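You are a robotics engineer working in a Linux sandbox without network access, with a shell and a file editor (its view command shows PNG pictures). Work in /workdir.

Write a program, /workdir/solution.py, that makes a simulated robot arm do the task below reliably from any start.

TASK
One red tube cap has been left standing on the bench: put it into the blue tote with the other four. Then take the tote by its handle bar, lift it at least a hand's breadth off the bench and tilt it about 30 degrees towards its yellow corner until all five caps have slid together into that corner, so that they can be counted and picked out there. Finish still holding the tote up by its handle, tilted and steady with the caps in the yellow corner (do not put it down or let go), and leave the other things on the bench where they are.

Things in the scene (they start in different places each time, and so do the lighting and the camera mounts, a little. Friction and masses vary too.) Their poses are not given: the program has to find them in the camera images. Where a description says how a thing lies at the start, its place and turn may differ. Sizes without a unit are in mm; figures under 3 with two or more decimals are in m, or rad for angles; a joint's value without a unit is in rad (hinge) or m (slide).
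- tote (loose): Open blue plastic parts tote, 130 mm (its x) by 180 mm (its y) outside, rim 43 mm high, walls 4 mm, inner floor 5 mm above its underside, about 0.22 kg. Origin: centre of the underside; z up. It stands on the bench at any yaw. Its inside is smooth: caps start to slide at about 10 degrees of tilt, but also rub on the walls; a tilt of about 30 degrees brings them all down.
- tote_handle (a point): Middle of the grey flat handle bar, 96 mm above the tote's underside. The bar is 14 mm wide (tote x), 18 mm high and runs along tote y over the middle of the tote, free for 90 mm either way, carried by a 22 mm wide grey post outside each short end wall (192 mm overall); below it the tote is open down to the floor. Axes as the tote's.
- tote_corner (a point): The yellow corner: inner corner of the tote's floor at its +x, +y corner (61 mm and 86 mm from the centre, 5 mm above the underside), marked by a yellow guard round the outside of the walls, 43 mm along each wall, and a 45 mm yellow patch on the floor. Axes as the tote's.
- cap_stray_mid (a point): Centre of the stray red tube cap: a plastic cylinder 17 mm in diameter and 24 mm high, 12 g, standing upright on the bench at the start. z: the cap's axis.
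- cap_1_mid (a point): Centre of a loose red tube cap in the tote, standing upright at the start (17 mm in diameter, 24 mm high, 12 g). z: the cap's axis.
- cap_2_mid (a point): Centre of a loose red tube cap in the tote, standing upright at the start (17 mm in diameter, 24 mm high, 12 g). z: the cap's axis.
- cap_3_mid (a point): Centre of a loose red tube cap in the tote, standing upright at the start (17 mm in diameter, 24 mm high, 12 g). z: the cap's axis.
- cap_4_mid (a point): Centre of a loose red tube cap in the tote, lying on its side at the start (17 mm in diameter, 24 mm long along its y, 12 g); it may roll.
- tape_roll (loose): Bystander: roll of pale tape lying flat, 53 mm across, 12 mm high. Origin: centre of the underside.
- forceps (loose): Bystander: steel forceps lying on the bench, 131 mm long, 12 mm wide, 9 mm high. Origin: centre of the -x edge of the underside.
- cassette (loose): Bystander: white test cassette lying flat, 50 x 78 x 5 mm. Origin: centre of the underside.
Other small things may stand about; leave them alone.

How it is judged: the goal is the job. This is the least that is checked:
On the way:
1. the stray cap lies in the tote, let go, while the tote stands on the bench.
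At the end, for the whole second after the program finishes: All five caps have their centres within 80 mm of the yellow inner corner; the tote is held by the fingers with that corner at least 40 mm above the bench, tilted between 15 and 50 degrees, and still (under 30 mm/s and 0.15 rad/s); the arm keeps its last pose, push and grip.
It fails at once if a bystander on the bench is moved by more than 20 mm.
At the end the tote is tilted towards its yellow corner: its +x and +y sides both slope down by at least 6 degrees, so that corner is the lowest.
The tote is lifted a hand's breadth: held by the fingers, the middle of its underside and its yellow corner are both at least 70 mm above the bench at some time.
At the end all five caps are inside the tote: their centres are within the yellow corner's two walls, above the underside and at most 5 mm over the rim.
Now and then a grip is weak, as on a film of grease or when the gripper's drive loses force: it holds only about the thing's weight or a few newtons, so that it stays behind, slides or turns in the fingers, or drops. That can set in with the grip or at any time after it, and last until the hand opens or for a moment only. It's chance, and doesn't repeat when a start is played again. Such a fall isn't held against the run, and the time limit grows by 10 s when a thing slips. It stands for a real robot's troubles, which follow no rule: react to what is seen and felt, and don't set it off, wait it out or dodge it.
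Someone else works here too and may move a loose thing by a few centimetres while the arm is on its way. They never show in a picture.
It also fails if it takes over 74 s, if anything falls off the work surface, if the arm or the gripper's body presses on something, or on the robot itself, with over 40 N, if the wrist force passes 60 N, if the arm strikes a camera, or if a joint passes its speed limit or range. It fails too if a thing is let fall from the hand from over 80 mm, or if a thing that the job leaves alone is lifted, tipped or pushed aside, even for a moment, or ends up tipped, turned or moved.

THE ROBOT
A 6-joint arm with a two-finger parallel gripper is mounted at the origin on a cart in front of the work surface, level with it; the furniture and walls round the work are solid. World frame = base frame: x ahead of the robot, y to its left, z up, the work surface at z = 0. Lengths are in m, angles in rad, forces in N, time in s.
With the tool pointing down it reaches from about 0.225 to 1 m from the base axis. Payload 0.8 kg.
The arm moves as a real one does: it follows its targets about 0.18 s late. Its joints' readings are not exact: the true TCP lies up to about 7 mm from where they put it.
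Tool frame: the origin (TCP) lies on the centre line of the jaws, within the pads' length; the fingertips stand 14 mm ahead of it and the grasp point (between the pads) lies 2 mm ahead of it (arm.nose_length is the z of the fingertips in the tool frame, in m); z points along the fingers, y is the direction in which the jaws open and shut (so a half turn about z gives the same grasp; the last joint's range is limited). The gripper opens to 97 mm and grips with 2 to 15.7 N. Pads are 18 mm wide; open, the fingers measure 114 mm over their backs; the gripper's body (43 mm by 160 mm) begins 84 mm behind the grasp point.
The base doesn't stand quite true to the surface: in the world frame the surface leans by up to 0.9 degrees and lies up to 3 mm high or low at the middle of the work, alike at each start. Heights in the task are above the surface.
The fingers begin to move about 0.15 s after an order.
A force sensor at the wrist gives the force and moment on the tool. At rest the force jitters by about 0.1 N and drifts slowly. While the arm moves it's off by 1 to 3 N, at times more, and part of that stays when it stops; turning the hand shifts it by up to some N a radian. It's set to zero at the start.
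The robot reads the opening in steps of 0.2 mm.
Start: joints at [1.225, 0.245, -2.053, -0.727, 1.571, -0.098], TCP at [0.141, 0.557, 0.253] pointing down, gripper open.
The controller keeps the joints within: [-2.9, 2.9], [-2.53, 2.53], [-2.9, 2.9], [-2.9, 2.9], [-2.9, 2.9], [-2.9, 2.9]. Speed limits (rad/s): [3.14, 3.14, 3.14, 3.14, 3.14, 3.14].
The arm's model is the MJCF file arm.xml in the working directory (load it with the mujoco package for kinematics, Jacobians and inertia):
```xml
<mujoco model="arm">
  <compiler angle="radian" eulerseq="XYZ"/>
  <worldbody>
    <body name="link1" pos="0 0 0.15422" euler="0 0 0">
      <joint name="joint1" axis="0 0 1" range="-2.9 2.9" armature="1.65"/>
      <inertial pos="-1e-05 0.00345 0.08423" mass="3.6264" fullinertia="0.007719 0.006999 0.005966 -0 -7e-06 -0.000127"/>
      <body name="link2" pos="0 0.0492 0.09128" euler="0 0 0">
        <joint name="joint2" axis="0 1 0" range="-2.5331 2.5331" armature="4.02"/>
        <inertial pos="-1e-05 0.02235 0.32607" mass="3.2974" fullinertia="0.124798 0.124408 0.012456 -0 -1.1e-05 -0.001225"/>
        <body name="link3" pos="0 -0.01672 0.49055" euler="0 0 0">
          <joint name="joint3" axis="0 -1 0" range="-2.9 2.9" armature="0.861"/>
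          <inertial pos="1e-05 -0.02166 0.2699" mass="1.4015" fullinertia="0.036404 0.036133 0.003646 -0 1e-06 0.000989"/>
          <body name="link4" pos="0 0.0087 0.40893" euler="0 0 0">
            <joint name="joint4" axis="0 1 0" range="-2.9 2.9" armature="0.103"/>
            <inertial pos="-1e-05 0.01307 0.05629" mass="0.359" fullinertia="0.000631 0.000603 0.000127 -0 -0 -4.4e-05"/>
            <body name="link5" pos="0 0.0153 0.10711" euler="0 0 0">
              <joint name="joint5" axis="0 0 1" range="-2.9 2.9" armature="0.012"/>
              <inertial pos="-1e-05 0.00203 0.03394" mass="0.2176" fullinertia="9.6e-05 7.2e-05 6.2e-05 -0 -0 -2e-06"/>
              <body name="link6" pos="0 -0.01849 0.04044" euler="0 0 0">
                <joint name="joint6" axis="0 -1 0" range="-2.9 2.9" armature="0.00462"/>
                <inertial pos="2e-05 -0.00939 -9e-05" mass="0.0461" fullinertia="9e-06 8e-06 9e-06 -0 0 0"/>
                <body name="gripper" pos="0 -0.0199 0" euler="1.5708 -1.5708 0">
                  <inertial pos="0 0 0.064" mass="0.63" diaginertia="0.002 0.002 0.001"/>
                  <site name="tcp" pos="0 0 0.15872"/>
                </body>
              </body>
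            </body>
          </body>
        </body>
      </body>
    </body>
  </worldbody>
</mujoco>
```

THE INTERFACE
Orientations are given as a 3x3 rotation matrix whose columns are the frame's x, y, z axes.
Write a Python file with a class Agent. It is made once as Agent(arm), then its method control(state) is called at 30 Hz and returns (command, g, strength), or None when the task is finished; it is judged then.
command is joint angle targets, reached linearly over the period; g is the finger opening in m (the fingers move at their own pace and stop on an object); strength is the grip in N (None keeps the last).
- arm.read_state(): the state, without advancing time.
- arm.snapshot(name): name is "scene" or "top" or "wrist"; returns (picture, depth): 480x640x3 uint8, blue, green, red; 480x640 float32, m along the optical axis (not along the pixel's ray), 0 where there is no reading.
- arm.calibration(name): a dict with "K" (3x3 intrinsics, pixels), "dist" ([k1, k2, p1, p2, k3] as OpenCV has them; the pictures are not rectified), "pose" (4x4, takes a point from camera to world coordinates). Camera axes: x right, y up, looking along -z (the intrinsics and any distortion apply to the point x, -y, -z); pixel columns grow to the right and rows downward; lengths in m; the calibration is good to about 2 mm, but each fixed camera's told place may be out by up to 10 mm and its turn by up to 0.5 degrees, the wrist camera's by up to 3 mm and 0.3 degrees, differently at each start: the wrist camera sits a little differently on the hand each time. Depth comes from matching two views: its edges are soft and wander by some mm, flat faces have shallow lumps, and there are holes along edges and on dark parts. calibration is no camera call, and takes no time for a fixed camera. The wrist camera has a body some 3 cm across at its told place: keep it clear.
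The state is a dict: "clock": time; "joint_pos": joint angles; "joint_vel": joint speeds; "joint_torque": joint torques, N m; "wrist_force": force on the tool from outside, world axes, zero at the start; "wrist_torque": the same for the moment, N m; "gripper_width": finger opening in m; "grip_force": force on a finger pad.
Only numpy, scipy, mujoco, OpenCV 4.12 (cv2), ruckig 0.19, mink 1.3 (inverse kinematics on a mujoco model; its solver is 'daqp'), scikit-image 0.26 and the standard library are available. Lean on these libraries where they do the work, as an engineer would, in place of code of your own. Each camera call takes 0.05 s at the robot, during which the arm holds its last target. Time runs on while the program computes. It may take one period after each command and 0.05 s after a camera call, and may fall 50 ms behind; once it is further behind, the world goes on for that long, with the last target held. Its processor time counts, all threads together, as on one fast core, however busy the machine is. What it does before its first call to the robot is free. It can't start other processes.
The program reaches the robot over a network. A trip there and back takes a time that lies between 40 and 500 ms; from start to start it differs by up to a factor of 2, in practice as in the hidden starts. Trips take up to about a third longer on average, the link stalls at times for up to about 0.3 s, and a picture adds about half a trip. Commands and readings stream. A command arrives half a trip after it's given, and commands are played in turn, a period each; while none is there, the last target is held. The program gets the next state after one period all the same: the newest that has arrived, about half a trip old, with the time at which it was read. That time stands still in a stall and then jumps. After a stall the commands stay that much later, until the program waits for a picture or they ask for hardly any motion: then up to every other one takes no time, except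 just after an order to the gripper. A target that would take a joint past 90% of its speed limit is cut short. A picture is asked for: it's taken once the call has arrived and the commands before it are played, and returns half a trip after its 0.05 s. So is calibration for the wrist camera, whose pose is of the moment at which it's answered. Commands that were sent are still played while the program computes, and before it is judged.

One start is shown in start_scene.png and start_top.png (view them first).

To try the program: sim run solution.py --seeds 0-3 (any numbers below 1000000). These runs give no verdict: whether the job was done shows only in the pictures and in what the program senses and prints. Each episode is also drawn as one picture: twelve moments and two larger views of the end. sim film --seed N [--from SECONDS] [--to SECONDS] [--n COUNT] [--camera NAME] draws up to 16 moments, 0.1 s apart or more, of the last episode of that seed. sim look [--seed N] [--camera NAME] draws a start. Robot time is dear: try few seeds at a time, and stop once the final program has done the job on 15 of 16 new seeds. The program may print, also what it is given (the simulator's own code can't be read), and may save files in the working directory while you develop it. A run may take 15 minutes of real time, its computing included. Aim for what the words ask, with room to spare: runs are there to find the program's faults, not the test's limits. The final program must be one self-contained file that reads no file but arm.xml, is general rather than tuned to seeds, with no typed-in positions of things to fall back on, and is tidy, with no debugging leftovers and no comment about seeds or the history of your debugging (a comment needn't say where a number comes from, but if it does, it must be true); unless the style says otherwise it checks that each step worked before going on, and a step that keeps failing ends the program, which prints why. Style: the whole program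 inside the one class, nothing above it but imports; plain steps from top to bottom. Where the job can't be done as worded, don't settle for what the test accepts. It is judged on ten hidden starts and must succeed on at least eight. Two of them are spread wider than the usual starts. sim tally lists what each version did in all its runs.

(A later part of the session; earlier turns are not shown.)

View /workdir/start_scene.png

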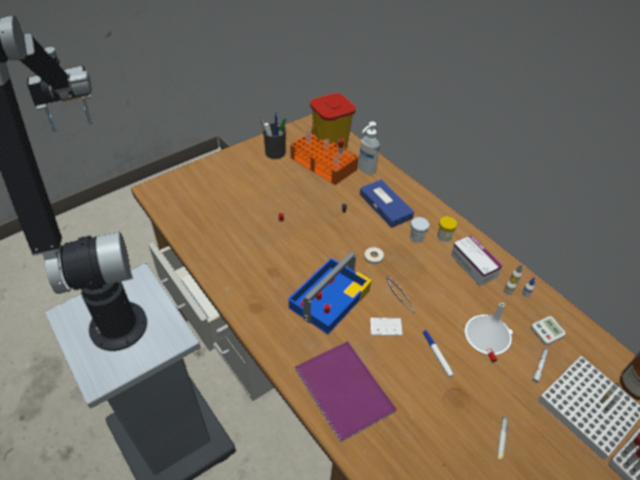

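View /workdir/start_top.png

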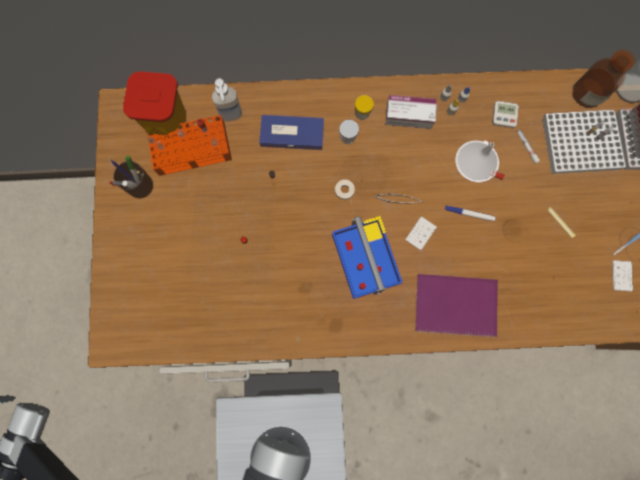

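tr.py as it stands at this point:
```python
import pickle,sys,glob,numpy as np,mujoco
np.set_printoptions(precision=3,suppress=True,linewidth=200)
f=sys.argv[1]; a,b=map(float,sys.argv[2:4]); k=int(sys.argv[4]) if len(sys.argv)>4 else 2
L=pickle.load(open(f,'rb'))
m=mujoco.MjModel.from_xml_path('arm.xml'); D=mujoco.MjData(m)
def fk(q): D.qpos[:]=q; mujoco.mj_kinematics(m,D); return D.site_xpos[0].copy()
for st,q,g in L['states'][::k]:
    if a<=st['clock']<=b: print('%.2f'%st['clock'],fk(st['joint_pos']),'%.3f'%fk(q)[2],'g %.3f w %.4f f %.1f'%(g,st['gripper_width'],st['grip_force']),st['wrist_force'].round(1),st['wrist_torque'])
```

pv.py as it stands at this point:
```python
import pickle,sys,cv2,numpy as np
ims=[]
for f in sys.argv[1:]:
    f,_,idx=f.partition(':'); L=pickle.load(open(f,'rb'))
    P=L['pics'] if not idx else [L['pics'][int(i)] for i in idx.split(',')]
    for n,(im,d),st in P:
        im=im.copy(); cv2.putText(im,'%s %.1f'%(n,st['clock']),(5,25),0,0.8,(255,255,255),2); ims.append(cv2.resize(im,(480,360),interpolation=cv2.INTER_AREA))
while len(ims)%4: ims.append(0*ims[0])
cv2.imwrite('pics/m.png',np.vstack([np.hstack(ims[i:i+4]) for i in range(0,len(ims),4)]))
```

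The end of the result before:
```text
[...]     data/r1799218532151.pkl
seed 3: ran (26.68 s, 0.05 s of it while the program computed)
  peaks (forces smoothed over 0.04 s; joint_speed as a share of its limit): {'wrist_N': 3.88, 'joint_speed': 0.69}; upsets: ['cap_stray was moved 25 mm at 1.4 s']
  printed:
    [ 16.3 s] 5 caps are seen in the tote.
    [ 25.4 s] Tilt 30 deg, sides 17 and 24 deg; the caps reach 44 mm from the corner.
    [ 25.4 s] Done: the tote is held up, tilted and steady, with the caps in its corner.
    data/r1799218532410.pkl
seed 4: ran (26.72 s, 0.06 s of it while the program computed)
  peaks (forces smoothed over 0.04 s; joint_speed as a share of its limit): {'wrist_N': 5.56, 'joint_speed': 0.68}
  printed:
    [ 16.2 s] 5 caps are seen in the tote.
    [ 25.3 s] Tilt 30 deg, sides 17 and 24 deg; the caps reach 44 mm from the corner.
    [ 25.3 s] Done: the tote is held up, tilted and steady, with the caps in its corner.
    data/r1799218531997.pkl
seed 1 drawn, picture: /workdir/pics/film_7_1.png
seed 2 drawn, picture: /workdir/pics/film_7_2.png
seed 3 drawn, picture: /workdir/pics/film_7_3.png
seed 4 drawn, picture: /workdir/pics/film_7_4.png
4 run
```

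```bash
cd /workdir; cat > ends.py <<'E'
import sys,glob,cv2,numpy as np
ims=[]
for s in sys.argv[1:]:
    f=max(glob.glob(f'pics/film_*_{s}.png'),key=lambda f:int(f.split('_')[1])); im=cv2.imread(f)[675:]
    im=cv2.resize(im,(960,360),interpolation=cv2.INTER_AREA); cv2.putText(im,s,(400,30),0,1,(255,255,255),2); ims.append(im)
if len(ims)%2: ims.append(0*ims[0])
cv2.imwrite('pics/e.png',np.vstack([np.hstack(ims[i:i+2]) for i in range(0,len(ims),2)]))
E
python ends.py 1 2 3 4; python tr.py data/r1799218532298.pkl 22.5 29.5 3; python pv.py data/r1799218532298.pkl:8,9,10,11,12,13,14,15
```

View /workdir/pics/e.png

View /workdir/pics/m.png

```text
22.53 [ 0.534 -0.074  0.118] 0.157 g 0.000 w 0.0139 f 15.7 [-1.3  1.1 -3.5] [ 0.014  0.02  -0.019]
22.63 [ 0.534 -0.074  0.132] 0.171 g 0.000 w 0.0139 f 15.7 [-1.6  0.2 -2.6] [ 0.009  0.017 -0.011]
22.73 [ 0.534 -0.074  0.147] 0.181 g 0.000 w 0.0139 f 15.7 [-0.9 -0.2 -3. ] [ 0.016  0.019 -0.004]
22.83 [ 0.534 -0.074  0.162] 0.184 g 0.000 w 0.0139 f 15.7 [-0.9  1.6 -2.4] [ 0.019  0.026 -0.011]
22.93 [ 0.534 -0.074  0.174] 0.185 g 0.000 w 0.0139 f 15.7 [-0.6  1.7 -1.7] [ 0.012  0.015 -0.016]
23.03 [ 0.534 -0.074  0.181] 0.185 g 0.000 w 0.0139 f 15.7 [-1.3  1.6 -2.7] [ 0.003  0.017 -0.024]
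23.13 [ 0.534 -0.074  0.184] 0.185 g 0.000 w 0.0139 f 15.7 [-1.5  1.2 -3.2] [ 0.006  0.024 -0.02 ]
23.23 [ 0.534 -0.074  0.184] 0.185 g 0.000 w 0.0139 f 15.7 [-1.   1.2 -3.1] [ 0.006  0.025 -0.019]
23.48 [ 0.534 -0.074  0.184] 0.185 g 0.000 w 0.0139 f 15.7 [-1.   1.2 -3.1] [-0.     0.008 -0.015]
23.57 [ 0.534 -0.074  0.184] 0.186 g 0.000 w 0.0139 f 15.7 [-1.1  1.4 -3. ] [ 0.015  0.021 -0.011]
23.68 [ 0.534 -0.074  0.185] 0.189 g 0.000 w 0.0139 f 15.7 [-1.1  1.  -3.1] [-0.017  0.029 -0.006]
23.77 [ 0.534 -0.072  0.185] 0.193 g 0.000 w 0.0139 f 15.7 [-0.9  1.2 -3.2] [ 0.033 -0.004 -0.016]
23.88 [ 0.534 -0.074  0.187] 0.197 g 0.000 w 0.0139 f 15.7 [-1.2  1.6 -3.4] [-0.026  0.023 -0.022]
23.97 [ 0.533 -0.076  0.19 ] 0.201 g 0.000 w 0.0139 f 15.7 [-0.5  2.3 -2.7] [-0.061  0.032 -0.009]
24.07 [ 0.532 -0.079  0.194] 0.205 g 0.000 w 0.0139 f 15.7 [-1.4  1.2 -3.3] [-0.114  0.057 -0.014]
24.18 [ 0.532 -0.082  0.198] 0.209 g 0.000 w 0.0139 f 15.7 [-1.4  1.3 -1.9] [-0.173  0.072 -0.02 ]
24.27 [ 0.531 -0.086  0.202] 0.213 g 0.000 w 0.0139 f 15.7 [-0.5  0.1 -2. ] [-0.324  0.113 -0.013]
24.38 [ 0.53  -0.088  0.206] 0.217 g 0.000 w 0.0139 f 15.7 [-1.1  0.9 -3.4] [-0.299  0.094 -0.01 ]
24.48 [ 0.53  -0.091  0.21 ] 0.221 g 0.000 w 0.0139 f 15.7 [-0.7  1.  -3.7] [-0.347  0.097 -0.007]
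24.57 [ 0.529 -0.094  0.214] 0.225 g 0.000 w 0.0139 f 15.7 [-1.4  0.7 -3.6] [-0.383  0.105 -0.008]
24.68 [ 0.528 -0.097  0.218] 0.227 g 0.000 w 0.0139 f 15.7 [-1.3  1.6 -3.8] [-0.436  0.11  -0.016]
24.77 [ 0.527 -0.1    0.222] 0.228 g 0.000 w 0.0139 f 15.7 [-0.2  1.2 -4.2] [-0.478  0.119 -0.017]
24.87 [ 0.527 -0.103  0.225] 0.229 g 0.000 w 0.0139 f 15.7 [-1.4  0.6 -3. ] [-0.506  0.113 -0.001]
24.98 [ 0.527 -0.105  0.227] 0.229 g 0.000 w 0.0139 f 15.7 [-1.   0.  -4.1] [-0.575  0.162 -0.01 ]
25.07 [ 0.526 -0.106  0.228] 0.229 g 0.000 w 0.0139 f 15.7 [-0.9  0.3 -3.1] [-0.64   0.125 -0.026]
25.18 [ 0.526 -0.107  0.228] 0.229 g 0.000 w 0.0139 f 15.7 [-0.8  0.8 -2.9] [-0.6    0.146 -0.014]
25.42 [ 0.526 -0.107  0.229] 0.228 g 0.000 w 0.0139 f 15.7 [-1.2  1.1 -3. ] [-0.561  0.133 -0.004]
25.52 [ 0.526 -0.107  0.229] 0.224 g 0.000 w 0.0139 f 15.7 [-1.1  1.1 -3.2] [-0.554  0.136 -0.011]
25.62 [ 0.526 -0.107  0.229] 0.213 g 0.000 w 0.0139 f 15.7 [-1.   1.2 -3.2] [-0.552  0.133 -0.001]
25.72 [ 0.528 -0.11   0.229] 0.197 g 0.000 w 0.0139 f 15.7 [-1.1 -0.7 -4.1] [-0.648  0.167  0.001]
25.81 [ 0.531 -0.11   0.228] 0.179 g 0.000 w 0.0139 f 15.7 [-1.6  0.8 -2.3] [-0.469  0.099 -0.032]
25.92 [ 0.532 -0.107  0.215] 0.162 g 0.000 w 0.0139 f 15.7 [-0.4  0.5 -2.4] [-0.43   0.122 -0.013]
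26.02 [ 0.533 -0.102  0.199] 0.144 g 0.000 w 0.0139 f 15.7 [-1.5  0.6 -1.8] [-0.329  0.12  -0.011]
26.12 [ 0.535 -0.096  0.181] 0.129 g 0.000 w 0.0139 f 15.7 [-1.2  0.4 -4.1] [-0.237  0.105 -0.024]
26.22 [ 0.536 -0.09   0.164] 0.122 g 0.000 w 0.0139 f 15.7 [-0.3  1.1 -3.4] [-0.138  0.07  -0.011]
26.32 [ 0.537 -0.085  0.147] 0.120 g 0.000 w 0.0139 f 15.7 [ 0.2  2.1 -4. ] [-0.028  0.047 -0.008]
26.42 [ 0.538 -0.081  0.135] 0.120 g 0.000 w 0.0139 f 15.7 [-1.7  1.  -4.1] [ 0.047  0.04  -0.018]
26.52 [ 0.538 -0.079  0.129] 0.120 g 0.000 w 0.0139 f 15.7 [-0.6  1.  -3.6] [ 0.071  0.013 -0.018]
26.62 [ 0.537 -0.077  0.126] 0.120 g 0.000 w 0.0139 f 15.7 [-1.1  1.4 -3.7] [ 0.078  0.028 -0.011]
26.72 [ 0.536 -0.076  0.123] 0.118 g 0.000 w 0.0139 f 15.7 [-1.7  1.1 -3. ] [ 0.092  0.032 -0.019]
26.81 [ 0.535 -0.076  0.122] 0.115 g 0.000 w 0.0139 f 15.7 [-1.3  0.8 -2.8] [ 0.082  0.028 -0.021]
26.92 [ 0.535 -0.075  0.12 ] 0.109 g 0.000 w 0.0139 f 15.7 [-1.3  1.2 -2.7] [ 0.088  0.019 -0.01 ]
27.02 [ 0.535 -0.075  0.117] 0.103 g 0.000 w 0.0139 f 15.7 [-1.   1.3 -2.6] [ 0.094  0.02  -0.014]
27.12 [ 0.534 -0.074  0.113] 0.097 g 0.000 w 0.0139 f 15.7 [-1.6  0.5 -2.4] [ 0.084  0.015 -0.01 ]
27.22 [ 0.534 -0.074  0.107] 0.091 g 0.000 w 0.0139 f 15.7 [-1.   1.  -2.7] [ 0.087  0.021 -0.01 ]
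27.32 [ 0.534 -0.074  0.101] 0.088 g 0.000 w 0.0139 f 15.7 [-1.2  0.9 -2.5] [ 0.092  0.013 -0.013]
27.42 [ 0.536 -0.076  0.097] 0.100 g 0.000 w 0.0139 f 15.7 [ 0.5 -5.4  8.2] [-1.082 -0.157  0.041]
27.52 [ 0.536 -0.076  0.093] 0.100 g 0.000 w 0.0139 f 15.7 [ 0.6 -2.7  1.8] [-0.411 -0.195 -0.004]
27.62 [ 0.535 -0.075  0.093] 0.100 g 0.000 w 0.0139 f 15.7 [0.7 0.7 0.2] [ 0.034 -0.27  -0.066]
27.72 [ 0.534 -0.075  0.094] 0.100 g 0.000 w 0.0139 f 15.7 [-1.2  1.4 -3.1] [ 0.081 -0.03  -0.012]
27.81 [ 0.534 -0.075  0.096] 0.100 g 0.000 w 0.0139 f 15.7 [-1.7  1.  -2.6] [ 0.059  0.01  -0.015]
27.91 [ 0.534 -0.075  0.098] 0.100 g 0.000 w 0.0139 f 15.7 [-1.2  1.2 -3.4] [ 0.081  0.008 -0.009]
28.02 [ 0.535 -0.076  0.099] 0.100 g 0.070 w 0.0139 f 15.7 [-1.   1.4 -3. ] [ 0.072  0.007 -0.018]
28.12 [ 0.535 -0.076  0.099] 0.100 g 0.070 w 0.0139 f 15.7 [-0.8  1.3 -3.1] [ 0.077  0.008 -0.014]
28.22 [ 0.535 -0.076  0.1  ] 0.100 g 0.070 w 0.0139 f 15.7 [-0.8  1.4 -3.3] [ 0.072  0.009 -0.018]
28.32 [ 0.535 -0.076  0.1  ] 0.100 g 0.070 w 0.0219 f 0.0 [-0.8  1.   0.1] [ 0.016  0.012 -0.011]
28.42 [ 0.535 -0.076  0.1  ] 0.100 g 0.070 w 0.0359 f 0.0 [-0.8  1.  -0. ] [ 0.023  0.012 -0.01 ]
28.52 [ 0.535 -0.076  0.1  ] 0.100 g 0.070 w 0.0506 f 0.0 [-0.8  0.9  0.1] [ 0.014  0.015 -0.013]
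28.62 [ 0.535 -0.076  0.1  ] 0.100 g 0.070 w 0.0651 f 0.0 [-0.8  1.  -0. ] [ 0.01   0.012 -0.009]
28.72 [ 0.535 -0.076  0.1  ] 0.100 g 0.070 w 0.0695 f 0.0 [-0.8  0.9  0. ] [ 0.025  0.007 -0.012]
28.82 [ 0.535 -0.076  0.1  ] 0.100 g 0.070 w 0.0699 f 0.0 [-0.8  1.  -0.1] [ 0.011  0.013 -0.01 ]
28.92 [ 0.535 -0.076  0.1  ] 0.102 g 0.070 w 0.0701 f 0.0 [-0.8  0.9 -0.1] [ 0.018  0.01  -0.006]
29.02 [ 0.535 -0.076  0.1  ] 0.112 g 0.070 w 0.0701 f 0.0 [-0.8  1.  -0.1] [ 0.016  0.009 -0.01 ]
29.12 [ 0.534 -0.076  0.101] 0.131 g 0.070 w 0.0701 f 0.0 [-0.4  1.3 -0.7] [ 0.021  0.003 -0.004]
29.22 [ 0.533 -0.075  0.106] 0.150 g 0.070 w 0.0701 f 0.0 [-2.5  1.7 -1.5] [ 0.02   0.024 -0.021]
29.32 [ 0.534 -0.076  0.12 ] 0.159 g 0.070 w 0.0701 f 0.0 [-2.   0.2 -0.5] [ 0.019  0.011 -0.024]
29.42 [ 0.535 -0.076  0.137] 0.160 g 0.070 w 0.0701 f 0.0 [-0.6  1.8  0.2] [ 0.02   0.01  -0.013]
```

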